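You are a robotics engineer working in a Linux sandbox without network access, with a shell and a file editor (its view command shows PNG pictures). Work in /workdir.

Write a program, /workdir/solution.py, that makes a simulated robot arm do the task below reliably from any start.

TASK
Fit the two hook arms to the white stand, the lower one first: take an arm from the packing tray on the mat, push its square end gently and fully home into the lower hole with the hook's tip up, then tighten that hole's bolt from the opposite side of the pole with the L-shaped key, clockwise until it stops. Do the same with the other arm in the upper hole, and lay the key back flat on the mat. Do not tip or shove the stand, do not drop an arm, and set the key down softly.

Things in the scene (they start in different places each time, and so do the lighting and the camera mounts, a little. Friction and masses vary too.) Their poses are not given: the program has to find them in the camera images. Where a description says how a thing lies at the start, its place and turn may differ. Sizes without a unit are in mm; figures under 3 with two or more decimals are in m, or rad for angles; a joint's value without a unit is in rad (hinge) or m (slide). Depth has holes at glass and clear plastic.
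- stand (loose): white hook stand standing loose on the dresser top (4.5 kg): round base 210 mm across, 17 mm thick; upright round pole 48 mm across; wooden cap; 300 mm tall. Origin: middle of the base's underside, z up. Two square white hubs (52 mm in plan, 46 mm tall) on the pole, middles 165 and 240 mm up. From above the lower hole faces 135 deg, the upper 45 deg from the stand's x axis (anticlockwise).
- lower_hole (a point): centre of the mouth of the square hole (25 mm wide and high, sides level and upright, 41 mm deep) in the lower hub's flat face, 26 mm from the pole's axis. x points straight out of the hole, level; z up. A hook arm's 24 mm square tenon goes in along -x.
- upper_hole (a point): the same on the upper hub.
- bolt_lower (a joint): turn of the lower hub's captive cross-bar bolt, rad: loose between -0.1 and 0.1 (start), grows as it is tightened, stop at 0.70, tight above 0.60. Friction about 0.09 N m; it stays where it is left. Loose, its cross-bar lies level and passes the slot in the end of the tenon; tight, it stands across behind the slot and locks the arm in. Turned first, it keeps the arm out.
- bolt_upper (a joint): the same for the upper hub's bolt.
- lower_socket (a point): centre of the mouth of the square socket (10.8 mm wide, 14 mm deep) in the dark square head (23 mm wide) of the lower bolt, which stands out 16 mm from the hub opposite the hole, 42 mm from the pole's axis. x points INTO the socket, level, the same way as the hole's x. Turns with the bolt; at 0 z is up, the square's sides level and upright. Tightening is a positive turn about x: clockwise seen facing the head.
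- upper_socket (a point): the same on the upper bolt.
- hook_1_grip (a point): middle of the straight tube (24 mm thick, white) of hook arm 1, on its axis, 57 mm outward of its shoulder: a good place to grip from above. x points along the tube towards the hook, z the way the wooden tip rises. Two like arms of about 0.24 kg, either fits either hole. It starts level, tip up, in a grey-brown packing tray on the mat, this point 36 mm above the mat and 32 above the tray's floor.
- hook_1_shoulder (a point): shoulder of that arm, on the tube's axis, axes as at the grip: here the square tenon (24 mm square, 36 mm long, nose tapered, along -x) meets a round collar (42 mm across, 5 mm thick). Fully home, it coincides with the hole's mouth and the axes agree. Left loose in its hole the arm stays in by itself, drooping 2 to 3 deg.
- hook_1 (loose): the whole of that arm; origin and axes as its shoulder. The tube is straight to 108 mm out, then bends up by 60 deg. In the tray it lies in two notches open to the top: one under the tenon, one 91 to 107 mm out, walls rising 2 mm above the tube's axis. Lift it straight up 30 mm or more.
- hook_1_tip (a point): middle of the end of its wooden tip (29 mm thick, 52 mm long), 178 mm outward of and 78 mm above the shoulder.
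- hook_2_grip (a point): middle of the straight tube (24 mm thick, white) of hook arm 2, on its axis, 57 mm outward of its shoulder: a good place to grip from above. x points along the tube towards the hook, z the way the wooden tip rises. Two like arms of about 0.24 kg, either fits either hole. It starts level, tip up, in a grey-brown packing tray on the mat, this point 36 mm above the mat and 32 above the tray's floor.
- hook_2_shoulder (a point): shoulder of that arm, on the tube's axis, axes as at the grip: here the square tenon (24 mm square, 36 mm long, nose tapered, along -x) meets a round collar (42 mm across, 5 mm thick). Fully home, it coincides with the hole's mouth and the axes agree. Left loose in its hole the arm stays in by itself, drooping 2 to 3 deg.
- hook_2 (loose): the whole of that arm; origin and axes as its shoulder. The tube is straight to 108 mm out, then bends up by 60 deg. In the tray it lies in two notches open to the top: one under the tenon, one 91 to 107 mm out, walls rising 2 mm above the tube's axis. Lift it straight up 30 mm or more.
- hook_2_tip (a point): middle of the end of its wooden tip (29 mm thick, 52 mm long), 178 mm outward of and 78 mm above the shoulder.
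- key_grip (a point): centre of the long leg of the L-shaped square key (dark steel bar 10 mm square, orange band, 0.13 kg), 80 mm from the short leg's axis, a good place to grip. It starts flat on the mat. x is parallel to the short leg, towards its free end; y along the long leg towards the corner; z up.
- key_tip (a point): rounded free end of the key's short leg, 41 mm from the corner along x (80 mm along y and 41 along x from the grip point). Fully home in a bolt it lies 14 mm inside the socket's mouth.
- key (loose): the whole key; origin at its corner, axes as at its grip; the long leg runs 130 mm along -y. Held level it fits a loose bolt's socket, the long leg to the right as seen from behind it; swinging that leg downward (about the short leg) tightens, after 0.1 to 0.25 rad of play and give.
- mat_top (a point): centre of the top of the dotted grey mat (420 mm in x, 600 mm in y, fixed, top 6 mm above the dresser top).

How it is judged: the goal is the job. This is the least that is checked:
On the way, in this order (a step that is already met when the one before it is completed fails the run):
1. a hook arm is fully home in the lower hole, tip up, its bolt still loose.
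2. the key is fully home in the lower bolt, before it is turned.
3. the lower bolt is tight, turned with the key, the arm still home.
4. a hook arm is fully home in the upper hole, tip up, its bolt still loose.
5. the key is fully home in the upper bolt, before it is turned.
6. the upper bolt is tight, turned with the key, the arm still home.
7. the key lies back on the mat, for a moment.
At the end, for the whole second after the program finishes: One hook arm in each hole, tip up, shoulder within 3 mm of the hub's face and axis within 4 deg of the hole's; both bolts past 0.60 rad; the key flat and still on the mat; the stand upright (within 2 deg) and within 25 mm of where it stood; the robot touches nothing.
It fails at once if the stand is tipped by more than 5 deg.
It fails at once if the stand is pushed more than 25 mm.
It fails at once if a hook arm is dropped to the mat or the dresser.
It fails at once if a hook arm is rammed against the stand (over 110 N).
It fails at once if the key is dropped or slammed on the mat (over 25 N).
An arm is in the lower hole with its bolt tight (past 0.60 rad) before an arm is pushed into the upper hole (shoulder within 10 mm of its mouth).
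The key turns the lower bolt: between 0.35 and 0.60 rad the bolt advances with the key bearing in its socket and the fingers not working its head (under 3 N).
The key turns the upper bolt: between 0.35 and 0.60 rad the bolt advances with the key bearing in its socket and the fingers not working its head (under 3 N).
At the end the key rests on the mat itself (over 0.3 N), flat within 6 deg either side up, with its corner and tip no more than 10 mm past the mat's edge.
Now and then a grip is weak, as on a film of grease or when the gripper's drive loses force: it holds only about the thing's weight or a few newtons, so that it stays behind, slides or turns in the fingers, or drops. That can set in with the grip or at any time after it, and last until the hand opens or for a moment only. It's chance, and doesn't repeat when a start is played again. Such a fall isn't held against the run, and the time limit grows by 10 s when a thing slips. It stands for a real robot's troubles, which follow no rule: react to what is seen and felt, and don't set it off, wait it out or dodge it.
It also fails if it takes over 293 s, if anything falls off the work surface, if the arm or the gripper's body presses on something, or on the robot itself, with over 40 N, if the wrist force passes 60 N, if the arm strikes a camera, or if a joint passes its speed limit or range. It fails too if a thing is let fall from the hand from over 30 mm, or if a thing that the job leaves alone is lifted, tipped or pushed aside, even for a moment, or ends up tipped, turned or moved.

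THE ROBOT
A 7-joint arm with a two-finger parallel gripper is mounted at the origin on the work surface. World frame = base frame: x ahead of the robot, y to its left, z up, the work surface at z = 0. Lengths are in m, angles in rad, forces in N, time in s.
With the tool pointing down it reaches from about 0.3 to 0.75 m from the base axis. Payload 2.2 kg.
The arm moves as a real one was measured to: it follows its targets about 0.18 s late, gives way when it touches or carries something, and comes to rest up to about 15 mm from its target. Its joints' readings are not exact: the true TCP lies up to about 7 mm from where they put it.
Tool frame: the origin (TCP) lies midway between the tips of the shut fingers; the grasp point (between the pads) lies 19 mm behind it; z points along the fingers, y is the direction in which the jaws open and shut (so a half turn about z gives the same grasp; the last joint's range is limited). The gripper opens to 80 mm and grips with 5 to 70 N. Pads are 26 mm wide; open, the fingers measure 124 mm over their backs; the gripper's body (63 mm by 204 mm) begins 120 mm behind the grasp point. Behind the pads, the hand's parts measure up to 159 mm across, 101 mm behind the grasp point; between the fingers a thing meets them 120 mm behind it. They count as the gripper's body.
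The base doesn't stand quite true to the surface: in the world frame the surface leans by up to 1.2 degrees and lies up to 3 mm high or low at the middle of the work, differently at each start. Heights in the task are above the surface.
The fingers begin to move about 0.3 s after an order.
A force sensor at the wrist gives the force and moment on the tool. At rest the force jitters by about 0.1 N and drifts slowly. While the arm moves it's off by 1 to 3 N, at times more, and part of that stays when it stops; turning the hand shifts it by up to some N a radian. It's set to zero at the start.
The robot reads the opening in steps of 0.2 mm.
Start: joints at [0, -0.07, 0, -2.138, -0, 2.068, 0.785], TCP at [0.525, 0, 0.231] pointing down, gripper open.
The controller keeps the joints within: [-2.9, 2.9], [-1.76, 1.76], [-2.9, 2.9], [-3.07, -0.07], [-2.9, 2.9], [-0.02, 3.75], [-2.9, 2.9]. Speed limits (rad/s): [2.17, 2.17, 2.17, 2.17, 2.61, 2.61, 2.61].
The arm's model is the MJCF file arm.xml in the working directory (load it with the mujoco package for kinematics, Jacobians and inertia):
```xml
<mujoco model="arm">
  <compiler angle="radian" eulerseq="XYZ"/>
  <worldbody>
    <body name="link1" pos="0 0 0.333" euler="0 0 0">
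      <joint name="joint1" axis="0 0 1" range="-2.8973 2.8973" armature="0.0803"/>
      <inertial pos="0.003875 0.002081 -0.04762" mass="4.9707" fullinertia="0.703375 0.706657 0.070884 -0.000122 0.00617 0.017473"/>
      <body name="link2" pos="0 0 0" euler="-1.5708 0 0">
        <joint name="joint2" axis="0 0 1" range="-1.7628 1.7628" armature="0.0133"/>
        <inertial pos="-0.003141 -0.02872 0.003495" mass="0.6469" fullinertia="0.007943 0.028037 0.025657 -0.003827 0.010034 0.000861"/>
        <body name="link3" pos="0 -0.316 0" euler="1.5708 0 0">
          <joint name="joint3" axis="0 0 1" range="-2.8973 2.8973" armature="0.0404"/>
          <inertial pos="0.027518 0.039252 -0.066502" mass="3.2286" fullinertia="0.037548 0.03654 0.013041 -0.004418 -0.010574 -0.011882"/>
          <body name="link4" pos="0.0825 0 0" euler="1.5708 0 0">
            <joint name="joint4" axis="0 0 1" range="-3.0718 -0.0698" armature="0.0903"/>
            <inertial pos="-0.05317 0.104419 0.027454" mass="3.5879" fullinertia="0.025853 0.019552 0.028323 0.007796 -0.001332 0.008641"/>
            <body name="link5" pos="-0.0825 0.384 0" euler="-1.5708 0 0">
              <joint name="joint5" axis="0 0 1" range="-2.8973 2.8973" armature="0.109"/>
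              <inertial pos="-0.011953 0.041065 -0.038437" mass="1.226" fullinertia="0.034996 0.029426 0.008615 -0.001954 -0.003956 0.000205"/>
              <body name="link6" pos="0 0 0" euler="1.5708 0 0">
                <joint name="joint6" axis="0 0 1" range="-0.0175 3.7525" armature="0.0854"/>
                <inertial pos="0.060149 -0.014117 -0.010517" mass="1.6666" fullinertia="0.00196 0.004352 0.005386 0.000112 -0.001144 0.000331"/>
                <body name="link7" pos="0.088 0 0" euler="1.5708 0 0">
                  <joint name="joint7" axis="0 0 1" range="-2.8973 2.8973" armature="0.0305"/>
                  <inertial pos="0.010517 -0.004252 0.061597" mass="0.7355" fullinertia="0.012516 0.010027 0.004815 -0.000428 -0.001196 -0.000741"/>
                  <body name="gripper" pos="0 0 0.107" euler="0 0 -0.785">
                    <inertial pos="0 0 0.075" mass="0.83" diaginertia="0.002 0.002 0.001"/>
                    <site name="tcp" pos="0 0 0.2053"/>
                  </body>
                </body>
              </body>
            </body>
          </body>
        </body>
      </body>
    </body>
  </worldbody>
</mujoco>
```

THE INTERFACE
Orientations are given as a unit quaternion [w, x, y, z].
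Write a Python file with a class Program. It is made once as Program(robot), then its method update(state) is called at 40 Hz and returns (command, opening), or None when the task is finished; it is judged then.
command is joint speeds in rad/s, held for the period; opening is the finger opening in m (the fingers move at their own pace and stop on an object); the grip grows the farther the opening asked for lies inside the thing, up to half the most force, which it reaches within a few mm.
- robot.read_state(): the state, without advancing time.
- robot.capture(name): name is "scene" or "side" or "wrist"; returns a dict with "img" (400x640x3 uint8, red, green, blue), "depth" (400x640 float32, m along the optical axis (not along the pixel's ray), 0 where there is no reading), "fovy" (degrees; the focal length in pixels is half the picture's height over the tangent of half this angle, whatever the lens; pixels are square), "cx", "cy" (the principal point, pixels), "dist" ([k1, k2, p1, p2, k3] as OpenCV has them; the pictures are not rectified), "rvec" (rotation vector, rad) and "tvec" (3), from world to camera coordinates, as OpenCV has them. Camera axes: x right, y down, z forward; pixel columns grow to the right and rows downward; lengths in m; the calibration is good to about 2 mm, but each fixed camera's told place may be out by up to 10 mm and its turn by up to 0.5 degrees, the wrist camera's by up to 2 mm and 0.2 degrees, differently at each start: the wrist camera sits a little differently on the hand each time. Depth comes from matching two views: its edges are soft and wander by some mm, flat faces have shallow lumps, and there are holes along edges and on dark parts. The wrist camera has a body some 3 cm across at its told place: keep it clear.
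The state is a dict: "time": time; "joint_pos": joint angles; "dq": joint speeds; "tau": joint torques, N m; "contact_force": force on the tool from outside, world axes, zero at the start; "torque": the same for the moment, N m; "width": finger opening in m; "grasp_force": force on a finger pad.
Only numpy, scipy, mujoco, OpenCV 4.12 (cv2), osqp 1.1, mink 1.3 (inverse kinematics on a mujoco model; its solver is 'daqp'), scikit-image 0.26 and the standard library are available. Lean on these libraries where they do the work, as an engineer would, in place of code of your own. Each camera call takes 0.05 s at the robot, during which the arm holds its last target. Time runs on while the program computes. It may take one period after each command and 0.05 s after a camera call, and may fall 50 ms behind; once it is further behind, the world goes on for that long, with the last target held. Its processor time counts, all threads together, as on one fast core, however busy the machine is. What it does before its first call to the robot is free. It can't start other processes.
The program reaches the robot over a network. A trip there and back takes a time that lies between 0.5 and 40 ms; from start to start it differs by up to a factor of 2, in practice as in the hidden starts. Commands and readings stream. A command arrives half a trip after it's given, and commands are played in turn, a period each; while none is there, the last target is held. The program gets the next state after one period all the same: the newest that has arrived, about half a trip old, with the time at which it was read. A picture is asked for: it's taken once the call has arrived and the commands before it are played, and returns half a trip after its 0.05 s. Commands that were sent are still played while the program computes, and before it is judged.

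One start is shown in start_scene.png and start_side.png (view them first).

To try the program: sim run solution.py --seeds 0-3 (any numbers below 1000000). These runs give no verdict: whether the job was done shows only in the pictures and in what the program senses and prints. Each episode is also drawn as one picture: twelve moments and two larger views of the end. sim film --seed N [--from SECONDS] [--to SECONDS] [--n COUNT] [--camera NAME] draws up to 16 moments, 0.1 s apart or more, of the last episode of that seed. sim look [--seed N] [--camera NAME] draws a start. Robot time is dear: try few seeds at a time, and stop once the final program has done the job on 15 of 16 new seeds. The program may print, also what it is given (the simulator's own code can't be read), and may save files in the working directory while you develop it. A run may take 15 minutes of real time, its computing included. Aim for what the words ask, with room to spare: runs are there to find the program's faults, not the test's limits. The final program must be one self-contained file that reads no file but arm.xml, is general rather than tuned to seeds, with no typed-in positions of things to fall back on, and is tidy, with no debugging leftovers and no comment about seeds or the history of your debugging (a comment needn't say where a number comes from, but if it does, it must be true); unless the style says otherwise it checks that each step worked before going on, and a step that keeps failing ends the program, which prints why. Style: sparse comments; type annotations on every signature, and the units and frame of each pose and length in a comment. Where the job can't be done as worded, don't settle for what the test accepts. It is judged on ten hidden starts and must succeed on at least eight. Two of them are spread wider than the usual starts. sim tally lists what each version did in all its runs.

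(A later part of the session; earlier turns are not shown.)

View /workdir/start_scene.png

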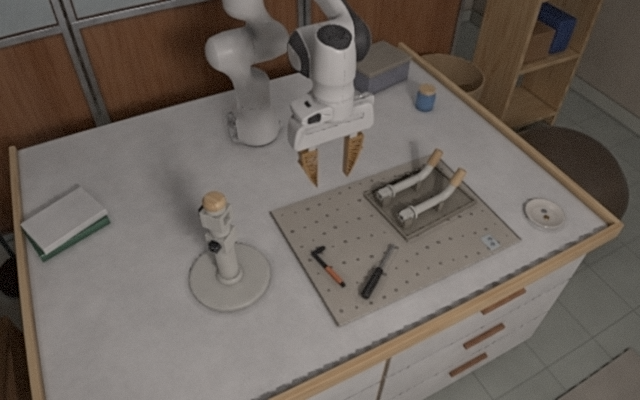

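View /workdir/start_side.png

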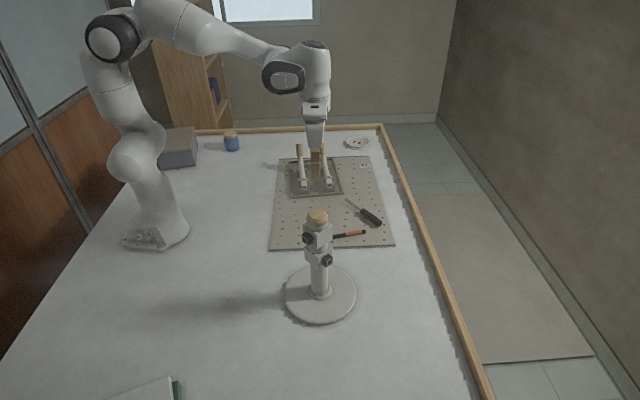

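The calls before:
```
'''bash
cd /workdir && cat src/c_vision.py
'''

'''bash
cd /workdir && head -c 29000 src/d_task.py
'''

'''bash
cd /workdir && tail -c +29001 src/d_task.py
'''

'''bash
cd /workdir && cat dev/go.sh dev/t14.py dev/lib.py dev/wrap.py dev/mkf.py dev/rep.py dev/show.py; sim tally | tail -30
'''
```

```text
@dataclass
class Bar:
    """A square or round bar along the x axis of its frame, from 0 to length. Lengths in m."""

    frame: Pose  # in the frame of the shape it belongs to
    length: float
    half: float  # half width at the start
    square: bool = False
    taper: float = 0.0  # half width lost over the length

    def distance(self, points: Array) -> Array:
        x, y, z = ((points - self.frame[:3, 3]) @ self.frame[:3, :3]).T
        across = np.maximum(abs(y), abs(z)) if self.square else np.sqrt(y * y + z * z)
        across = across - self.half + self.taper * np.clip(x / self.length, 0, 1)
        return np.maximum(across, abs(x - self.length / 2) - self.length / 2)

    def outline(self, eye: Array) -> tuple[Array, Array]:
        """Points (m, shape frame) and directions along the edges seen from eye."""
        lines = []
        if self.square:
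            corners = np.array([[1, 1], [-1, 1], [-1, -1], [1, -1]])
            rims = [np.linspace(a, b, 3 + int(self.half / 0.001))[1:-1]
                    for a, b in zip(corners, np.roll(corners, 1, 0))]
        else:
            _, y, z = apply(inv(self.frame), eye)
            grazing = np.arccos(min(1.0, self.half / max(np.hypot(y, z), 1e-6)))
            angles = np.arctan2(z, y) + np.array([grazing, -grazing])
            corners = np.c_[np.cos(angles), np.sin(angles)]
            angles = np.linspace(0, 2 * np.pi, 48)
            rims = [np.c_[np.cos(angles), np.sin(angles)]]
        u = np.linspace(0, 1, 2 + int(self.length / 0.002))[:, None]
        lines += [np.c_[u * self.length, (self.half - u * self.taper) * c] for c in corners]
        for x, half in ((0, self.half), (self.length, self.half - self.taper)):
            lines += [np.c_[np.full(len(rim), x), half * rim] for rim in rims]
        points = np.vstack([(line[1:] + line[:-1]) / 2 for line in lines])
        along = np.vstack([np.diff(line, axis=0) for line in lines])
        return apply(self.frame, points), unit(along) @ self.frame[:3, :3].T


class Shape:
    """Solid bars less hollow ones; rough bars fill space, but their edges are not trusted."""

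    def __init__(self, solid: Sequence[Bar], hollow: Sequence[Bar] = (),
                 rough: Sequence[Bar] = ()) -> None:
        self.filled, self.hollow, self.edged = [*solid, *rough], hollow, [*solid, *hollow]
        rng = np.random.default_rng(0)
        points = np.vstack([
            apply(b.frame, rng.uniform((0, -b.half, -b.half), (b.length, b.half, b.half),
                                       (20 + int(4000 * b.length), 3))) for b in self.filled])
        for _ in range(4):
            gap, self.normals = self.field(points)
            points = points - gap[:, None] * self.normals
        self.skin = points  # m, shape frame

    def distance(self, points: Array) -> Array:
        gap = np.min([bar.distance(points) for bar in self.filled], 0)
        return np.max([gap] + [-bar.distance(points) for bar in self.hollow], 0)

    def field(self, points: Array) -> tuple[Array, Array]:
        """Signed distance (m) and outward normal at points in the shape's frame."""
        probes = points + 1e-5 * np.eye(4, 3)[:, None]
        gaps = self.distance(probes.reshape(-1, 3)).reshape(4, -1)
        return gaps[3], unit((gaps[:3] - gaps[3]).T)

    def outline(self, eye: Array) -> tuple[Array, Array]:
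        """The edge points and directions that the shape itself does not hide from eye."""
        points, along = map(np.vstack, zip(*(bar.outline(eye) for bar in self.edged)))
        keep = abs(self.distance(points)) < 2e-4
        points, along = points[keep], along[keep]
        rays = points + np.geomspace(0.0015, 0.2, 22)[:, None, None] * unit(eye - points)
        keep = self.distance(rays.reshape(-1, 3)).reshape(len(rays), -1).min(0) > -1e-4
        return points[keep], along[keep]


Placed = Sequence[tuple[Shape, Pose]]


def apart(points: Array, others: Placed) -> Array:
    """Mask of the world points (m) that lie neither on nor in the placed shapes."""
    keep = np.ones(len(points), bool)
    for shape, at in others:
        keep &= shape.distance(apply(inv(at), points)) > 0.003
    return keep


UPWARDS = (0, -np.pi / 2, 0)  # rad, turns a bar's axis to z
# Stand frame: middle of each hub, x out of its hole.
HUBS = (pose((0, 0, 0.165), (0, 0, 0.75 * np.pi)), pose((0, 0, 0.240), (0, 0, 0.25 * np.pi)))
HOLE = pose((0.026, 0, 0))  # hub frame: mouth of the hole
SOCKET = pose((-0.042, 0, 0))  # hub frame: mouth of the bolt's socket


def hook_shape() -> Shape:
    bend_radius, bend = 0.0432, np.pi / 3
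    centre = pose((0.108, 0, bend_radius))
    arc = [centre @ pose(turn=(0, -a, 0)) @ pose((-0.0065, 0, -bend_radius))
           for a in bend * (np.arange(4) + 0.5) / 4]
    tip = pose((0.178, 0, 0.078), (0, -bend, 0))
    return Shape(
        [Bar(pose((-0.028, 0, 0)), 0.028, 0.012, True),
         Bar(pose((-0.028, 0, 0), (0, 0, np.pi)), 0.008, 0.012, True, 0.0025),
         Bar(pose(), 0.005, 0.021), Bar(pose((0.005, 0, 0)), 0.103, 0.012)],
        rough=[*(Bar(frame, 0.013, 0.012) for frame in arc),
               Bar(tip @ pose((-0.066, 0, 0)), 0.014, 0.012),
               Bar(tip @ pose((-0.052, 0, 0)), 0.052, 0.0145)])


def stand_shape(bolts: Sequence[float]) -> Shape:
    """The stand with its bolt heads at the given turns (rad)."""
    return Shape(
        [Bar(pose((0, 0, 0.03), UPWARDS), 0.25, 0.024),
         *(Bar(hub @ pose((0, 0, -0.023), UPWARDS), 0.046, 0.026, True) for hub in HUBS)],
        [Bar(hub @ HOLE @ pose((-0.041, 0, 0)), 0.0411, 0.0125, True) for hub in HUBS],
        [Bar(pose(turn=UPWARDS), 0.017, 0.105),
         Bar(pose((0, 0, 0.016), UPWARDS), 0.015, 0.038, False, 0.014),
         Bar(pose((0, 0, 0.277), UPWARDS), 0.0135, 0.026),
         Bar(pose((0, 0, 0.29), UPWARDS), 0.01, 0.026, False, 0.0075),
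         *(Bar(hub @ SOCKET @ pose(turn=(turn, 0, 0)), 0.016, 0.0115, True)
           for hub, turn in zip(HUBS, bolts))])


HOOK = hook_shape()
NOTCHES = ((-0.035, 0.024), (0.091, 0.016))  # m, start and length along a hook in the tray
CRADLE = Shape([Bar(pose((x, 0, -0.0185)), length, 0.0205, True) for x, length in NOTCHES],
               [Bar(pose((x - 1e-4, 0, 0.0015)), length + 2e-4, 0.0135, True)
                for x, length in NOTCHES])
GROUND = Shape([Bar(pose((0, 0, -0.02), UPWARDS), 0.025, 0.3)])  # stand frame: the top under it
KEY = Shape([Bar(pose((0, 0.005, 0), (0, 0, -np.pi / 2)), 0.135, 0.005, True),
             Bar(pose((-0.005, 0, 0)), 0.041, 0.005, True)],
            rough=[Bar(pose((0.036, 0, 0)), 0.005, 0.005, False, 0.003)])


class View:
    """One picture with its depth as world points (m)."""

    rays_of_lens: dict[tuple, Array] = {}

    def __init__(self, shot: dict, shift: Vector = (0, 0, 0)) -> None:
        """shift (m, camera frame) corrects the camera's told place."""
        self.image, self.depth = shot["img"], shot["depth"]
        rows, columns = self.depth.shape
        self.focal = rows / 2 / np.tan(np.radians(shot["fovy"]) / 2)
        self.matrix = np.array([[self.focal, 0, shot["cx"]], [0, self.focal, shot["cy"]],
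                                [0, 0, 1]])
        self.dist = np.array(shot["dist"], float)
        self.camera = inv(pose(np.ravel(shot["tvec"]), shot["rvec"])) @ pose(shift)
        lens = (*self.matrix.ravel(), *self.dist)
        if lens not in self.rays_of_lens:
            pixels = np.mgrid[:rows, :columns][::-1].reshape(2, -1).T.astype(np.float32)
            flat = cv2.undistortPoints(pixels[:, None], self.matrix, self.dist)
            self.rays_of_lens[lens] = np.dstack([flat.reshape(rows, columns, 2),
                                                 np.ones((rows, columns))])
        self.points = apply(self.camera, self.rays_of_lens[lens] * self.depth[..., None])
        self.smooth_depth = cv2.medianBlur(self.depth, 3)
        # Readings on a step in depth float between the near and the far side.
        step = cv2.morphologyEx(self.smooth_depth, cv2.MORPH_GRADIENT, np.ones((3, 3)))
        self.valid = step < 11 * self.depth / self.focal
        self.clear = np.ones_like(self.valid)
        self.floor = np.zeros_like(self.valid)
        self.shade = cv2.GaussianBlur(np.log(self.image.mean(2, np.float32) + 25), (0, 0), 0.6)

    def mask_fingers(self, tool: Pose, width: float) -> None:
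        x, y, z = np.moveaxis(apply(inv(tool), self.points), 2, 0)
        back = abs(y) - width / 2
        finger = (abs(x) < 0.017) & (z < 0.002) & (back > -0.002) & (back < 0.008 - 0.45 * z)
        self.clear = cv2.dilate(np.uint8(finger & self.valid), np.ones((9, 9), np.uint8)) == 0
        self.valid &= self.clear

    def without_floor(self, near: Pose) -> View:
        """This view less the level face that lies round the level frame near."""
        local, view = apply(inv(near), self.points), copy(self)
        patch = local[self.valid & (norm(local[..., :2]) < 0.09) & (abs(local[..., 2]) < 0.04)]
        if len(patch) > 200:
            patch = patch[::1 + len(patch) // 2000]
            rows, heights = np.c_[patch[:, :2], np.ones(len(patch))], patch[:, 2]
            counts, levels = np.histogram(heights, np.arange(-0.04, 0.04, 0.002))
            plane = least_squares(lambda p: (rows @ p - heights) / 0.001,
                                  (0, 0, levels[counts.argmax()] + 0.001), loss="arctan").x
            view.floor = local @ np.r_[-plane[:2], 1] < plane[2] + 0.006
            view.valid = self.valid & ~view.floor
        return view

    def project(self, points: Array) -> tuple[Array, Array]:
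        """Pixels (column, row) and depths (m) of world points."""
        local = apply(inv(self.camera), points)
        flat = np.clip(local / np.maximum(local[:, 2:], 0.01), (-1.5, -1.5, 1), 1.5)
        pixels = cv2.projectPoints(flat, np.zeros(3), np.zeros(3), self.matrix, self.dist)[0]
        return pixels[:, 0], local[:, 2]

    @staticmethod
    def sample(layer: Array, pixels: Array, order: int = 0) -> Array:
        return ndimage.map_coordinates(layer, [pixels[..., 1], pixels[..., 0]], order=order)

    def around(self, shape: Shape, at: Pose, margin: float, most: int, beside: Placed) -> Array:
        """Up to most world points within margin (m) of the shape, spread evenly."""
        points = self.points[self.valid]
        local = apply(inv(at), points)
        inside = ((local > shape.skin.min(0) - margin)
                  & (local < shape.skin.max(0) + margin)).all(1)
        inside = np.flatnonzero(inside)[::1 + inside.sum() // 20000]
        points = points[inside][shape.distance(local[inside]) < margin]
        points = points[apart(points, beside)]
        if len(points) <= most:
            return points
        area = np.cumsum(norm(points - self.camera[:3, 3]) ** 2)
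        return points[np.searchsorted(area, np.linspace(0, area[-1], most, endpoint=False))]

    def support(self, shape: Shape, at: Pose) -> tuple[float, float]:
        """Shares of the shape's near side that the depth confirms, and that it sees through."""
        skin = apply(at, shape.skin)
        facing = (shape.normals @ at[:3, :3].T * unit(self.camera[:3, 3] - skin)).sum(1) > 0.5
        if not facing.any():
            return 0.0, 0.0
        pixels, depth = self.project(skin[facing])
        tolerance = 0.003 + 0.008 * depth
        confirmed = abs(self.sample(self.smooth_depth, pixels) - depth) < tolerance
        nearest = self.sample(cv2.erode(self.smooth_depth, np.ones((3, 3))), pixels)
        return (np.mean(confirmed & self.sample(self.clear & ~self.floor, pixels)),
                np.mean(nearest - depth > tolerance))

    def find_edges(self, points: Array, along: Array, reach: float) -> tuple[Array, ...]:
        """For model edge points: distance (m) to the picture's edge within reach (pixels),
        the world direction of that distance, and how far the match is trusted (0 to 1)."""
        pixels, depth = self.project(points)
        across = unit(np.cross(along, points - self.camera[:3, 3]))
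        tangent = unit(self.project(points + 1e-4 * along)[0] - pixels)
        normal = tangent[:, ::-1] * (1, -1)
        scale = ((self.project(points + 1e-4 * across)[0] - pixels) * normal).sum(1) / 1e-4
        steps = np.arange(-reach - 1, reach + 1.01, 0.5)
        grid = (pixels[:, None, None] + steps[:, None, None] * normal[:, None, None]
                + np.arange(-1, 2)[:, None] * tangent[:, None, None])
        profile = self.sample(self.shade, grid, 1).mean(2)
        slope = abs(profile[:, 2:] - profile[:, :-2])
        before, middle, after = slope[:, :-2], slope[:, 1:-1], slope[:, 2:]
        places = steps[2:-2] + 0.25 * (after - before) / np.maximum(
            2 * middle - before - after, 1e-6)
        peaks = np.where((middle >= before) & (middle > after), middle, 0)
        best = (np.minimum(peaks, 0.1) * np.exp(-(steps[2:-2] / reach) ** 2)).argmax(1)
        pick = np.arange(len(points)), best
        read = self.sample(self.smooth_depth, pixels)
        seen = (self.sample(self.clear, grid[:, ::4, 1]).all(1) & (abs(scale) > 1)
                & ((read == 0) | (read > depth - 0.012)))
        trust = seen * np.clip((peaks[pick] - 0.015) / 0.04, 0, 1)
        return np.where(trust > 0, places[pick], 0) / np.where(seen, scale, 1), across, trust

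    def fit(self, shape: Shape, guess: Pose, spread: Vector, pivot: Vector = (0, 0, 0),
            gate: float = 0.012, beside: Placed = ()) -> Pose:
        """Refine a pose on depth and picture edges. spread (m, rad, shape axes) says how well
        the guess is known about pivot (m, shape frame); gate (m) how far off it may be.
        What lies on or in the placed shapes beside is left out."""
        cloud = self.around(shape, guess, gate, 1500, beside)
        prior = np.diag(np.array(spread, float) ** -2)
        centre, at = pose(pivot), guess
        for turn in range(14):
            eye, local = apply(inv(at), self.camera[:3, 3]), apply(inv(at), cloud)
            gap, normal = shape.field(local)
            width = max(0.0025, 1.5 * gate * 0.72 ** turn)
            facing = ((normal * unit(eye - local)).sum(1) > 0.2) | ((gap > 0) & (turn < 7))
            weight = facing * np.clip(1 - (gap / width) ** 2, 0, 1) ** 2 / 0.002 ** 2
            if turn == 7:
                outline, along = shape.outline(eye)
                keep = apart(apply(at, outline), beside)
                outline, along = outline[keep], along[keep]
            if turn >= 7 and len(outline):
                miss, across, trust = self.find_edges(apply(at, outline), along @ at[:3, :3].T,
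                                                      4.0 if turn < 10 else 2.0)
                width = 0.0015 if turn < 10 else 0.0006
                local, gap = np.vstack([local, outline]), np.r_[gap, miss]
                normal = np.vstack([normal, across @ at[:3, :3]])
                weight = np.r_[weight, trust / (1 + (miss / width) ** 2) / 0.0007 ** 2]
            rows = np.c_[normal, np.cross(local - pivot, normal)]
            change = np.linalg.solve(
                rows.T @ (weight[:, None] * rows) + prior,
                rows.T @ (weight * gap) + prior @ offset(at @ centre, guess @ centre))
            at = at @ centre @ pose(change[:3], change[3:]) @ inv(centre)
        return at

    def best_guesses(self, shape: Shape, guesses: Sequence[Pose], count: int) -> list[Pose]:
        """The guesses whose near side lies closest to the seen points."""
        points = self.points[::2, ::2][self.valid[::2, ::2]]
        skin, normals = shape.skin[::6], shape.normals[::6]
        placed = np.array([apply(guess, skin) for guess in guesses])
        inside = ((points > placed.min((0, 1)) - 0.01)
                  & (points < placed.max((0, 1)) + 0.01)).all(1)
        gaps = cKDTree(points[inside]).query(placed, distance_upper_bound=0.012)[0]
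        turned = np.array([normals @ guess[:3, :3].T for guess in guesses])
        facing = (turned * unit(self.camera[:3, 3] - placed)).sum(2) > 0.4
        closeness = (facing * np.maximum(0.012 - gaps, 0)).sum(1) / (facing.sum(1) + 1)
        return [guesses[i] for i in np.argsort(-closeness)[:count]]

    def warm(self) -> Array:
        """Mask of the orange and wooden pixels."""
        hue, saturation, value = cv2.split(
            cv2.cvtColor(cv2.blur(self.image, (3, 3)), cv2.COLOR_RGB2HSV))
        warm = np.uint8((hue < 24) & (saturation > 62) & (value > 55) & self.clear)
        return cv2.erode(warm, np.ones((3, 3), np.uint8)) > 0

    def warm_spots(self) -> list[Array]:
        """World middle (m) of each small orange or wooden patch, the largest first."""
        count, labels = cv2.connectedComponents(np.uint8(self.warm()))
        sizes = np.bincount(labels[self.valid], minlength=count)
        patches = [self.points[(labels == i) & self.valid]
                   for i in np.argsort(-sizes) if i and sizes[i] > 20]
        return [np.median(patch, 0) for patch in patches
                if norm(np.subtract(*np.percentile(patch, (90, 10), 0))) < 0.075]


def find_surface(view: View) -> Pose:
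    """Frame on the dresser top below the robot's base, from a view of both it and the mat."""
    points = np.where(view.valid[..., None], view.points, np.nan)[::8, ::8]
    points[~(abs(points[..., 2]) < 0.03)] = np.nan
    spans = np.vstack([(points[5:] - points[:-5]).reshape(-1, 3),
                       (points[:, 5:] - points[:, :-5]).reshape(-1, 3)])
    spans = spans[np.isfinite(spans[:, 2])]
    slope = least_squares(lambda s: (spans[:, :2] @ s - spans[:, 2]) / 0.001, np.zeros(2),
                          loss="arctan").x
    heights = (points @ np.r_[-slope, 1]).ravel()
    levels = np.arange(-0.03, 0.03, 0.0002)
    counts = [np.nansum(np.exp(-((heights - levels[:, None] - rise) / 0.001) ** 2), 1)
              for rise in (0, MAT)]
    return pose((0, 0, levels[np.argmax(counts[0] * counts[1])]), (slope[1], -slope[0], 0))
```

```text
TOP = 0.385  # m, world height at which the fingers pass over the stand and its hooks
UP = np.array([0, 0, 1.0])
DOWN = pose(turn=(np.pi, 0, 0))  # turns a frame with z up into a tool frame
OVER = pose(turn=(0, np.pi, 0))  # turns the key over about its long leg
HOVER = pose((0, 0, -0.045))  # tool frame: from where the hand comes down on a hook
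HOOK_GRIP = np.array([0.060, 0, 0])  # m, hook frame
HOOK_WOOD = np.array([0.165, 0, 0.0555])  # m, hook frame: middle of the wooden tip
KEY_BAND = np.array([0, -0.086, 0])  # m, key frame: middle of the orange band
KEY_END = np.array([0, -0.130, 0])  # m, key frame: free end of the long leg
TENON, KEY_LEG, SOCKET_DEPTH = 0.036, 0.041, 0.014  # m
BOLT_STOP, BOLT_TIGHT, KEY_PLAY = 0.70, 0.65, 0.2  # rad
PAD_GIVE = 0.15  # rad that the key can twist in a firm pinch
LIGHT_PINCH = 0.009  # m, opening that holds the key loosely enough for it to pivot
HOOK_WEIGHT, KEY_WEIGHT = 2.35, 1.28  # N
# Spreads of a pose (m and rad, its own axes): lying level, and lying any way.
LEVEL = (0.02, 0.02, 0.02, 0.01, 0.01, 0.2)
ANY_WAY = (0.02, 0.02, 0.02, 0.2, 0.2, 0.2)
UNFIT = 3.0  # cost from which a grasp will not do


def about_x(angle: float) -> Pose:
    return pose(turn=(angle, 0, 0))


def raised(a: Pose, height: float) -> Pose:
    """The pose a, height (m) higher in the world."""
    return pose((0, 0, height)) @ a


def hook_grasp(lean: float, roll: float = 0.0) -> Pose:
    """Tool pose in the hook's frame, the camera on the tenon's side. The hand leans (rad)
    towards the tip and is rolled (rad) about the tube."""
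    return (pose(HOOK_GRIP) @ about_x(roll) @ pose(turn=(0, lean, 0)) @ pose(turn=(0, 0, np.pi))
            @ DOWN @ pose((0, 0, 0.019)))


def key_grasp(radius: float, lean: float, flipped: bool = False) -> Pose:
    """Tool pose in the key's frame, radius (m) from the corner, the camera on the corner's
    side. The hand leans (rad) towards the corner."""
    return (pose(turn=(0, np.pi * flipped, 0))
            @ pose((0, -radius, 0.013 * abs(np.sin(lean)) - 0.004), (-lean, 0, 0))
            @ pose(turn=(0, 0, np.pi / 2)) @ DOWN)


def pinched(shape: Shape, held: Pose) -> tuple[Array, float]:
    """Middle (m, tool frame) and area (m^2) of the pads' contact with a held shape."""
    pad = 0.001 * np.mgrid[-13:14, 0:1, -60:0].reshape(3, -1).T
    gap = shape.distance(apply(inv(held), pad))
    return pad[gap <= max(0.0, gap.min())].mean(0), 1e-6 * np.sum(gap <= 0)


def swung(tool: Pose, pinch: Array, axis: Pose, angle: float, share: float) -> Pose:
    """The tool once it has swung the key by angle (rad) about the x axis of axis. The hand
    turns by a share of that angle; for the rest the key pivots about pinch (m, tool frame)."""
    carried = axis @ about_x(angle) @ inv(axis) @ tool
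    centre = apply(carried, pinch)
    return pose(centre, axis[:3, 0] * (share - 1) * angle) @ pose(-centre) @ carried


def fit_lying_key(view: View, guess: Pose, spread: Vector) -> Pose:
    """Fit the key either side up, and keep the side whose short leg looks darker."""
    def brightness(key: Pose) -> float:
        leg = apply(key, np.outer(np.linspace(0.012, 0.032, 9), (1, 0, 0)))
        return view.sample(view.shade, view.project(leg)[0], 1).mean()

    key = view.fit(KEY, guess, spread, KEY_BAND)
    return view.fit(KEY, min((key, key @ OVER), key=brightness), spread, KEY_BAND, 0.008)


class Scene:
    """Where things are, kept up to date from the cameras."""

    def __init__(self, robot: Any, arm: Arm) -> None:
        self.robot, self.arm = robot, arm
        view, tool = View(robot.capture("wrist")), arm.tcp
        # The open fingers' inner faces show how far aside the wrist camera really sits.
        x, y, z = apply(inv(tool), view.points[view.valid]).T
        pads = (abs(x) < 0.007) & (abs(z + 0.04) < 0.03)
        middle = np.mean([np.median(y[pads & (abs(y - side * arm.state["width"]) < 0.008)])
                          for side in (0.5, -0.5)])
        self.camera_shift = -middle * tool[:3, 1] @ view.camera[:3, :3]  # m, camera frame
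        self.mount = inv(tool) @ view.camera @ pose(self.camera_shift)  # camera, tool frame
        self.surface = find_surface(view)
        self.bolts = [0.0, 0.0]  # rad
        self.stand_shape = stand_shape(self.bolts)
        self.stand = self.level_at(self.find_cap()) @ pose((0, 0, -0.295))
        self.fitted = 0  # number of hooks in their holes
        self.hooks: list[Pose] = []  # those that lie about
        self.cradles: list[Pose] = []  # of a hook in each of the tray's places
        self.load: Shape | None = None
        self.held = np.eye(4)  # the load in the tool frame

    def look(self) -> View:
        view = View(self.robot.capture("wrist"), self.camera_shift)
        view.mask_fingers(self.tool_in(view), self.arm.state["width"])
        return view

    def tool_in(self, view: View) -> Pose:
        return view.camera @ inv(self.mount)

    def level_at(self, point: Array, yaw: float = 0.0) -> Pose:
        """A frame parallel to the dresser top at a world point (m), turned by yaw (rad)."""
        return self.surface @ pose(apply(inv(self.surface), point), (0, 0, yaw))

    def height(self, point: Array) -> float:
        """Height (m) of a world point above the dresser top."""
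        return apply(inv(self.surface), point)[2]

    def hole(self, hub: int) -> Pose:
        return self.stand @ HUBS[hub] @ HOLE

    def socket(self, hub: int) -> Pose:
        """The socket's mouth, as if its bolt were at zero."""
        return self.stand @ HUBS[hub] @ SOCKET

    def obstacles(self, fitted: int | None = None) -> Array:
        """World points (m) on the stand, the hooks out of the hand and the tray's notches."""
        hooks = [*self.hooks, *map(self.hole, range(self.fitted if fitted is None else fitted))]
        return np.vstack([apply(self.stand, self.stand_shape.skin[::3]),
                          *(apply(hook, HOOK.skin[::6]) for hook in hooks),
                          *(apply(cradle, CRADLE.skin[::6]) for cradle in self.cradles)])

    def find_cap(self) -> Array:
        """World point (m) on the stand's wooden cap, from a fixed camera."""
        for name in ("side", "scene", "side"):
            for spot in View(self.robot.capture(name)).warm_spots():
                if (abs(self.height(spot) - 0.295) < 0.03 and spot[0] > 0 and norm(spot[:2]) < 0.8
                        and norm(spot[:2] - self.arm.tcp[:2, 3]) > 0.11):
                    return spot
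        raise Failure("the stand is not in sight")

    def find_stand(self, view: View) -> None:
        """From straight above, the upper bolt's head tells which way the stand is turned."""
        expected = apply(self.stand, (0, 0, 0.3))
        cap = min(view.warm_spots(), key=lambda spot: norm(spot - expected), default=expected)
        if norm(cap - expected) > 0.05:
            raise Failure("the stand's cap is not where it was seen")
        self.stand = pose(cap - expected) @ self.stand
        local = apply(inv(self.level_at(cap)), view.points[view.valid])
        head = local[(abs(local[:, 2] + 0.048) < 0.005)
                     & (abs(norm(local[:, :2]) - 0.038) < 0.006)]
        if len(head) < 40:
            raise Failure("the upper bolt's head is not in sight")
        x, y, _ = np.median(head, 0)
        guess = self.level_at(cap, np.arctan2(y, x) + 0.75 * np.pi) @ pose((0, 0, -0.3))
        self.stand = view.fit(self.stand_shape, guess, LEVEL, (0, 0, 0.26), 0.008,
                              [(GROUND, guess)])

    def track_stand(self, view: View, hub: int) -> None:
        for gate, spread in ((0.014, (0.005,) * 5 + (0.01,)),
                             (0.003, (0.002,) * 3 + (0.005, 0.005, 0.02))):
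            beside = [(GROUND, self.stand), *((HOOK, self.hole(i)) for i in range(self.fitted))]
            if self.load is not None:
                beside.append((self.load, self.tool_in(view) @ self.held))
            self.stand = view.fit(self.stand_shape, self.stand, spread, HUBS[hub][:3, 3], gate,
                                  beside)

    def track_bolt(self, view: View, hub: int) -> float:
        """Measure the bolt's turn (rad) from the cross-section of its square head."""
        x, y, z = apply(inv(self.socket(hub)), view.points[view.valid]).T
        section = (y + 1j * z)[(abs(x - 0.0075) < 0.005) & (abs(np.hypot(y, z) - 0.014) < 0.005)]
        if len(section) < 40:
            raise Failure("the bolt's head is not in sight")
        turns = np.arange(-0.3, 1.0, 0.005)
        unturned = section * np.exp(-1j * turns[:, None])
        gaps = np.maximum(abs(unturned.real), abs(unturned.imag)) - 0.0115
        gaps -= np.clip(np.median(gaps, 1, keepdims=True), -0.0007, 0.0007)
        self.bolts[hub] = turns[np.log1p((gaps / 0.001) ** 2).sum(1).argmin()]
        self.stand_shape = stand_shape(self.bolts)
        return self.bolts[hub]

    def track_load(self, view: View) -> None:
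        """Find how the load lies in the fingers, also after it has slid or turned."""
        shape, tool = self.load, self.tool_in(view)
        if self.arm.state["width"] < 0.002:
            self.load = None
            raise Failure("it slipped out of the fingers")
        if shape is HOOK:
            along, rolls = np.array([1, 0, 0]), np.arange(-0.6, 0.7, 0.3)
            spread = (0.005, 0.002, 0.005, 0.05, 0.1, 0.01)
        else:
            along, rolls = np.array([0, 1, 0]), [0.0]
            spread = (0.001, 0.004, 0.003, 0.1, 0.03, 0.02)
        grip = along * apply(inv(self.held), pinched(shape, self.held)[0])
        guesses = [tool @ self.held]
        for wide in (False, True):
            if wide:
                slid = [self.held @ pose(along * slide, along * roll)
                        for slide in np.arange(-0.04, 0.041, 0.008) for roll in rolls]
                pivot = apply(self.held, grip)
                guesses = view.best_guesses(
                    shape, [tool @ pose(pivot, (0, turn, 0)) @ pose(-pivot) @ each
                            for turn in np.arange(-1.7, 1.71, 0.1) for each in slid], 4)
            for guess in guesses:
                seen = view.fit(shape, guess, spread, grip, 0.01, [(self.stand_shape, self.stand)])
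                confirmed, through = view.support(shape, seen)
                if confirmed > 0.1 and through < 0.1 * confirmed:
                    self.held = inv(tool) @ seen
                    return
        raise Failure("it cannot be made out between the fingers")

    def track_tip(self) -> None:
        """The held tenon looks the same every quarter turn: let the fixed cameras tell."""
        views = [View(self.robot.capture(name)) for name in ("scene", "side")]
        wood = np.vstack([view.points[view.warm() & view.valid] for view in views])
        for other in (*self.hooks, *map(self.hole, range(self.fitted))):
            wood = wood[norm(wood - apply(other, HOOK_WOOD)) > 0.06]
        wood = apply(inv(self.arm.tcp), wood[wood[:, 2] > 0.05])
        wood = wood[abs(wood[:, 0]) > 0.04]
        options = [self.held @ about_x(quarter * np.pi / 2) for quarter in range(4)]
        counts = [np.sum(norm(wood - apply(each, HOOK_WOOD)) < 0.04) for each in options]
        if max(counts) > 12 + 10 * counts[0]:
            self.held = options[np.argmax(counts)]

    def hook_gap(self, view: View, hub: int) -> float | None:
        """Distance (m) from the hub's face to a hook's shoulder, if its collar is in sight."""
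        x, y, z = apply(inv(self.hole(hub)), view.points[view.valid]).T
        collar = (abs(np.hypot(y, z) - 0.020) < 0.002) & (z > 0.008) & (x > 0.002) & (x < 0.06)
        return np.median(x[collar]) - 0.004 if collar.sum() > 40 else None

    def find(self, view: View, shape: Shape) -> list[Pose]:
        """Poses of the hooks or the key that lie in view, found by their wood or orange band."""
        if shape is HOOK:
            mark, radius, usual = HOOK_WOOD, 0.0125, [np.eye(4)]
            unusual = [pose(turn=(0, pitch, 0)) @ about_x(roll) for pitch in (-0.2, 0, 0.2)
                       for roll in (-1.9, -1.55, -1.1, -0.55, 0, 0.55, 1.1, 1.55, 1.9)]
        else:
            mark, radius, usual = KEY_BAND, 0.005, [np.eye(4), OVER]
            unusual = [about_x(pitch) @ pose(turn=(0, roll, 0)) for pitch in (-0.3, 0, 0.3)
                       for roll in np.arange(8) * np.pi / 4]
        found = []
        for spot in view.warm_spots():
            if not 0 < self.height(spot) < (0.14 if shape is HOOK else 0.07):
                continue
            if spot[0] < 0.1 or norm(spot[:2]) > 0.85:
                continue
            above = view.without_floor(self.level_at(spot - UP * self.height(spot)))
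            middle = self.level_at(spot + radius * unit(spot - view.camera[:3, 3]))
            headings = [middle @ pose(turn=(0, 0, yaw)) for yaw in np.arange(0, 2 * np.pi, 0.08)]
            for attitudes, spread in ((usual, LEVEL), (unusual, ANY_WAY)):
                guesses = [a @ b @ pose(-mark) for a in headings for b in attitudes]
                guess = above.best_guesses(shape, guesses, 1)[0]
                seen = (above.fit(HOOK, guess, spread, mark) if shape is HOOK
                        else fit_lying_key(above, guess, spread))
                confirmed, through = above.support(shape, seen)
                if confirmed > 0.55 and through < 0.1:
                    if all(norm(twist(seen, other)[:3]) > 0.02 for other in found):
                        found.append(seen)
                    break
        return sorted(found, key=lambda each: norm(apply(each, mark)[:2]))

    def key_in_socket(self, view: View, hub: int) -> Pose | None:
        """Pose of the key if it hangs by itself in a bolt's socket."""
        guesses = [self.socket(hub) @ pose((depth - KEY_LEG, 0, 0), (turn, 0, 0))
                   for depth in (0.008, SOCKET_DEPTH) for turn in np.arange(0, 2 * np.pi, 0.04)]
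        key = view.fit(KEY, view.best_guesses(KEY, guesses, 1)[0], (0.004,) * 3 + (0.1,) * 3,
                       (KEY_LEG, 0, 0), 0.015, [(self.stand_shape, self.stand)])
        confirmed, through = view.support(KEY, key)
        return key if confirmed > 0.3 and through < 0.1 else None

    def free_places(self, view: View, key: Pose) -> list[Pose]:
        """Poses for the key on bare mat with room around them, the nearest to key first."""
        cell, size = 0.005, 400  # m, cells; the grid is centred on the robot's base
        points = view.points[view.valid]
        points = points[norm(points[:, :2]) < 0.95]
        bare = abs(apply(inv(find_surface(view)), points)[:, 2] - MAT) < 0.003
        bare |= KEY.distance(apply(inv(key), points)) < 0.008
        index = np.ravel_multi_index((points[:, :2] / cell + size / 2).astype(int).T, (size, size))
        votes = np.bincount(index, bare - 0.8, size * size).reshape(size, size)
        room = cell * ndimage.distance_transform_edt(ndimage.uniform_filter(votes, 2) > 0.01)
        outline = apply(key, KEY.skin[::8])[:, :2]
        shifts = sorted(np.mgrid[-6:7, -6:7].reshape(2, -1).T * 0.02, key=norm)
        yaw = np.arctan2(key[1, 0], key[0, 0])
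        return [self.level_at(key[:3, 3]) @ pose((*shift, 0), (0, 0, yaw))
                for shift in shifts
                if room[tuple(((outline + shift) / cell + size / 2).astype(int).T)].min() > 0.028]


class Planner:
    """Grasps and paths that are within reach and keep clear of the scene."""

    def __init__(self, arm: Arm, scene: Scene) -> None:
        self.arm, self.scene = arm, scene

    def cost(self, tools: Sequence[Pose], obstacles: Array, q: Array | None = None) -> float:
        """How awkward it is to pass through these tool poses in turn."""
        worst = 0.0
        for tool in tools:
            q, miss = self.arm.solve(tool, q)
            tight = max(0.0, 0.022 - self.arm.clearance([q], obstacles))
            worst = max(worst, 400 * miss + (tight / 0.01) ** 2 + 0.15 * q[2] ** 2)
        return worst

    def hook_cost(self, hub: int, grasp: Pose) -> float:
        """Cost of inserting a hook held with grasp (tool pose in the hook's frame)."""
        hole = self.scene.hole(hub)
        if grasp[2, 2] > -0.6 or grasp[0, 3] < 0.025:
            return np.inf
        return self.cost([hole @ pose((gap, 0, 0)) @ grasp
                          for gap in (self.standoff(grasp) + 0.01, 0)], self.scene.obstacles(hub))

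    def standoff(self, grasp: Pose) -> float:
        """Gap (m) between shoulder and hub at which the camera sees the hole past the cap."""
        return max(TENON + 0.008, 0.03 - (grasp @ self.scene.mount)[0, 3])

    def choose_hook_grasp(self, hook: Pose, hub: int) -> Pose:
        """Tool pose in the hook's frame, as near to its upper side as the hand can come."""
        obstacles = self.scene.obstacles()
        raised_up = self.scene.height(apply(hook, HOOK_GRIP)) > MAT + 0.028
        upward = np.arctan2(-hook[2, 1], hook[2, 2])
        rolls = {upward - np.clip(upward, -slant, slant)
                 for slant in ((0.85, 0.7, 0.55, 0.3, 0.0) if raised_up else (0.0,))}
        best, least = None, np.inf
        for roll in rolls:
            for lean in np.arange(-0.3, 0.45, 0.1):
                grasp = hook_grasp(lean, roll) @ pose((0, 0, -0.007 * (abs(upward) > 0.3)))
                picking = self.cost([hook @ grasp @ HOVER, hook @ grasp], obstacles)
                if picking < 2 * UNFIT:
                    cost = (picking + min(self.hook_cost(hub, grasp), 2 * UNFIT) + 5 * abs(roll)
                            + (abs(lean - 0.33) if raised_up else 5 * abs(lean)))
                    if cost < least:
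                        best, least = grasp, cost
        if best is None:
            raise Failure("the arm lies where the hand cannot get at it")
        return best

    def key_seat(self, hub: int, grasp: Pose) -> Pose:
        """Pose of the key fully home, whichever way up grasp (key frame) holds it."""
        return (self.scene.socket(hub) @ pose((SOCKET_DEPTH - KEY_LEG, 0, 0))
                @ about_x(self.scene.bolts[hub] + np.pi * (grasp[0, 1] < 0)))

    def swing_share(self, hub: int, q: Array, pinch: Array, angle: float) -> tuple[float, float]:
        """Cost of swinging the key by angle (rad) from q, and the hand's best share in it.
        A pinch (m, tool frame) near the pads' edge makes a poor pivot."""
        tool, socket, obstacles = self.arm.fk(q), self.scene.socket(hub), self.scene.obstacles()
        best = np.inf, 1.0
        for share in (1.0, 0.85, 0.7, 0.55, 0.4, 0.3, 0.2, 0.1):
            pivot = (1 - share) * angle
            cost = pivot + 250 * abs(pinch[0]) * max(0.0, pivot - PAD_GIVE)
            if cost < best[0]:
                tools = [swung(tool, pinch, socket, part * angle, share) for part in (0.5, 1.0)]
                tools.append(pose(-0.02 * socket[:3, 0])
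                             @ swung(tool, pinch, socket, angle - 0.08, share))
                best = min(best, (cost + self.cost(tools, obstacles, q), share))
        return best

    def key_cost(self, hub: int, grasp: Pose) -> float:
        """Cost of tightening a bolt with grasp (tool pose in the key's frame)."""
        pinch, area = pinched(KEY, inv(grasp))
        if grasp[1, 0] < 0.5 or area < 6e-5:
            return 10 * UNFIT
        seat = self.key_seat(hub, grasp)
        before = seat @ pose((-0.025, 0, 0)) @ grasp
        cost = self.cost([before, seat @ grasp], self.scene.obstacles())
        if cost > 2 * UNFIT:
            return 2 * cost
        q = self.arm.solve(seat @ grasp, self.arm.solve(before)[0])[0]
        angle = BOLT_STOP + KEY_PLAY - self.scene.bolts[hub]
        return cost + self.swing_share(hub, q, pinch, angle)[0]

    def choose_key_grasp(self, key: Pose, hub: int | None) -> Pose:
        """Tool pose in the key's frame for a hub's bolt, or with None just to move the key."""
        flipped, obstacles = key[2, 2] < 0, self.scene.obstacles()

        def picking(grasp: Pose) -> float:
            return self.cost([raised(key @ grasp, lift) for lift in (0.04, 0)], obstacles)

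        options = []
        if hub is not None:
            for radius in (0.075, 0.09, 0.105):
                for lean in (-0.55, -0.4, -0.2, 0.0) if flipped else (0.0, 0.1, 0.2, 0.35, 0.5):
                    grasp = key_grasp(radius, lean, flipped)
                    sagged = self.key_seat(hub, grasp) @ pose((-0.03, 0, 0), (0.07, 0, 0)) @ grasp
                    cost = abs(lean) + 10 * (radius - 0.075) + 150 * self.arm.solve(sagged)[1]
                    if all(cost < option[0] for option in options):
                        options.append((cost + picking(grasp) + self.key_cost(hub, grasp), grasp))
        if all(option[0] > 2 * UNFIT for option in options):
            for lean in (0.0, 0.25, -0.25, 0.5, -0.5):
                for about_face in (0, np.pi):
                    grasp = key_grasp(0.06, lean, flipped) @ pose(turn=(0, 0, about_face))
                    options.append((picking(grasp) + abs(lean) + about_face / 10, grasp))
        cost, grasp = min(options, key=lambda option: option[0])
        if cost > 3 * UNFIT:
            raise Failure("the key lies where the hand cannot get at it")
        return grasp

    def choose_key_place(self, places: Sequence[Pose]) -> Pose:
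        """A place where the hand comes down clear of both fitted hooks, the arm not folded."""
        obstacles = self.scene.obstacles(2)

        def merit(place: Pose) -> float:
            q, miss = self.arm.solve(place @ key_grasp(0.09, 0.25))
            path = [q, self.lifted(q, 0.08, 0), self.lifted(q, 0.15, 0)]
            return (min(0.045, self.arm.clearance(path, obstacles)) - miss
                    - 0.2 * max(0.0, 0.5 - norm(place[:2, 3])))

        return max(places[:60], key=lambda place: round(merit(place), 3))

    def lifted(self, q: Array, height: float, aside: float) -> Array:
        """The posture q with the tool at least at a world height (m) and farther from the stand
        by aside (m), leaning if it must."""
        tool = self.arm.fk(q)
        away = aside * unit(tool[:2, 3] - self.scene.stand[:2, 3])
        return self.arm.solve(pose((*away, max(0.0, height - tool[2, 3]))) @ tool, q, 0.03)[0]

    def route(self, goal: Pose, hooks: Sequence[Pose] = ()) -> list[Array]:
        """Postures that rise, cross over as low as is safe, and come down to a tool pose,
        clear of the scene and of any further hooks."""
        arm, scene = self.arm, self.scene
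        end, miss = arm.solve(goal)
        if miss > 0.02:
            raise Failure("a pose is out of the arm's reach")
        obstacles = np.vstack([scene.obstacles(), *(apply(h, HOOK.skin[::6]) for h in hooks)])
        tree = cKDTree(obstacles)

        def room(path: Sequence[Array]) -> float:
            least = min(0.03, arm.clearance(path, obstacles))
            if scene.load is not None:
                swept = [apply(arm.fk(q) @ scene.held, scene.load.skin[::12]) for q in path]
                least = min(least, tree.query(swept, distance_upper_bound=0.03)[0].min())
            return least

        @cache
        def climb(leaving: bool, height: float, aside: float) -> tuple[list[Array], float]:
            q = arm.ref if leaving else end
            out = self.lifted(q, arm.fk(q)[2, 3] + 0.02, aside) if aside else q
            path = [q, *arm.line(q, out), *arm.line(out, self.lifted(out, height, 0))]
            return path, room(path) - room([q]) + 0.005

        lowest = max(0.15, arm.fk(arm.ref)[2, 3], goal[2, 3])
        best, most = [], -np.inf
        for height in (lowest, *(h for h in (0.22, 0.31, TOP, TOP + 0.07) if h > lowest + 0.01)):
            for aside in (0.0, 0.05, 0.11):
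                up, down = (max((climb(leaving, height, each) for each in {aside, 0.0}),
                                key=lambda leg: min(leg[1], 0) + room(leg[0][-1:]))
                            for leaving in (True, False))
                across = arm.line(up[0][-1], down[0][-1])
                slack = min(up[1], down[1], room(across) - 0.027)
                if slack > most:
                    best, most = [*up[0], *across, *down[0][::-1]], slack
                if slack >= 0:
                    return best
        if most < -0.02:
            raise Failure("there is no clear path")
        return best


class Program:
    def __init__(self, robot: Any) -> None:
        self.robot = robot
        self.arm = Arm(robot)
        self.key: Pose | None = None  # where the key lies, if that is known
        self.last_hold: Array | None = None  # m, world: where the fingers last held something
        self.job = self.run()

    def update(self, state: dict) -> tuple[Array, float] | None:
        self.arm.sense(state)
        if state["grasp_force"] > 2.0:
            self.last_hold = self.arm.tcp[:3, 3]
        try:
            return next(self.job), self.arm.opening
        except StopIteration:
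            self.say("done")
        except (Failure, Stuck) as failure:
            self.say(f"giving up: {failure}")
        return None

    def say(self, message: str) -> None:
        print(f"{self.arm.state['time']:6.1f} s  {message}")

    def run(self) -> Task:
        self.scene = Scene(self.robot, self.arm)
        self.planner = Planner(self.arm, self.scene)
        yield from self.attempt("finding the parts", self.survey)
        yield from self.attempt("finding the stand", self.survey_stand)
        self.key_place = self.planner.choose_key_place(self.places)
        if self.planner.cost([raised(self.key @ key_grasp(0.09, 0.1), lift) for lift in (0.04, 0)],
                             self.scene.obstacles(1)) > 1.0:
            yield from self.attempt("moving the key from under the hooks' places",
                                    self.return_key)
        for hub, name in enumerate(("lower", "upper")):
            yield from self.attempt(f"fitting the {name} arm", self.fit_hook, hub)
            yield from self.attempt(f"checking that the {name} arm is home", self.seat_hook, hub)
            yield from self.attempt(f"tightening the {name} bolt", self.tighten, hub)
            yield from self.attempt("laying the key back", self.return_key)

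    def attempt(self, name: str, step: Callable[..., Task], *args: int) -> Task:
        for _ in range(8):
            try:
                yield from step(*args)
            except Failure as failure:
                reason = failure
                self.say(f"{name}: {failure}")
            else:
                self.say(f"{name}: ok")
                return
        raise Failure(f"{name} keeps failing: {reason}")

    def go(self, goal: Pose) -> Task:
        yield from self.arm.travel(self.planner.route(goal))
        yield from self.arm.wait(0.25)

    def lookouts(self) -> list[Pose]:
        """Tool poses from which the wrist camera sweeps the surface within reach, beginning
        near where something was last held."""
        poses = [pose(turn=(0, 0, bearing)) @ pose((radius, 0, TOP - 0.02)) @ DOWN
                 for radius, bearing in ((0.52, 0.2), (0.4, -0.2), (0.52, -0.85), (0.62, -0.25),
                                         (0.55, 0.55), (0.32, 0.3), (0.32, -0.75))]
        if self.last_hold is not None:
            poses.sort(key=lambda tool: norm((apply(tool, (0.09, 0, 0)) - self.last_hold)[:2]))
        return poses

    def search(self, shape: Shape, count: int) -> Task:
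        """Look around, the hand empty, until count such things are seen; returns their poses."""
        self.arm.opening, self.arm.payload = 0.08, 0.0
        found: list[Pose] = []
        for lookout in self.lookouts():
            yield from self.go(lookout)
            found += [seen for seen in self.scene.find(self.scene.look(), shape)
                      if all(norm(twist(seen, other)[:3]) > 0.025 for other in found)]
            if len(found) >= count:
                break
        if not found:
            raise Failure("it is nowhere in sight")
        return found

    def survey(self) -> Task:
        scene = self.scene
        scene.hooks = yield from self.search(HOOK, 2)
        scene.cradles = list(scene.hooks)
        self.key = (scene.find(scene.look(), KEY) or (yield from self.search(KEY, 1)))[0]
        self.places = scene.free_places(scene.look(), self.key) or [self.key]

    def survey_stand(self) -> Task:
        scene = self.scene
        x, y, _ = apply(scene.stand, (0, 0, 0.3)) - apply(DOWN, scene.mount[:3, 3])
        yield from self.go(pose((x, y, TOP - 0.02)) @ DOWN)
        scene.find_stand(scene.look())

    def grip(self, shape: Shape, at: Pose) -> Task:
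        """Close the fingers on a shape, and once more if the grip feels weak."""
        arm = self.arm
        for _ in range(4):
            if shape is KEY:
                yield from arm.fingers(LIGHT_PINCH)
            yield from arm.fingers(0.0)
            if arm.state["grasp_force"] > 22.0 and arm.state["widt
```

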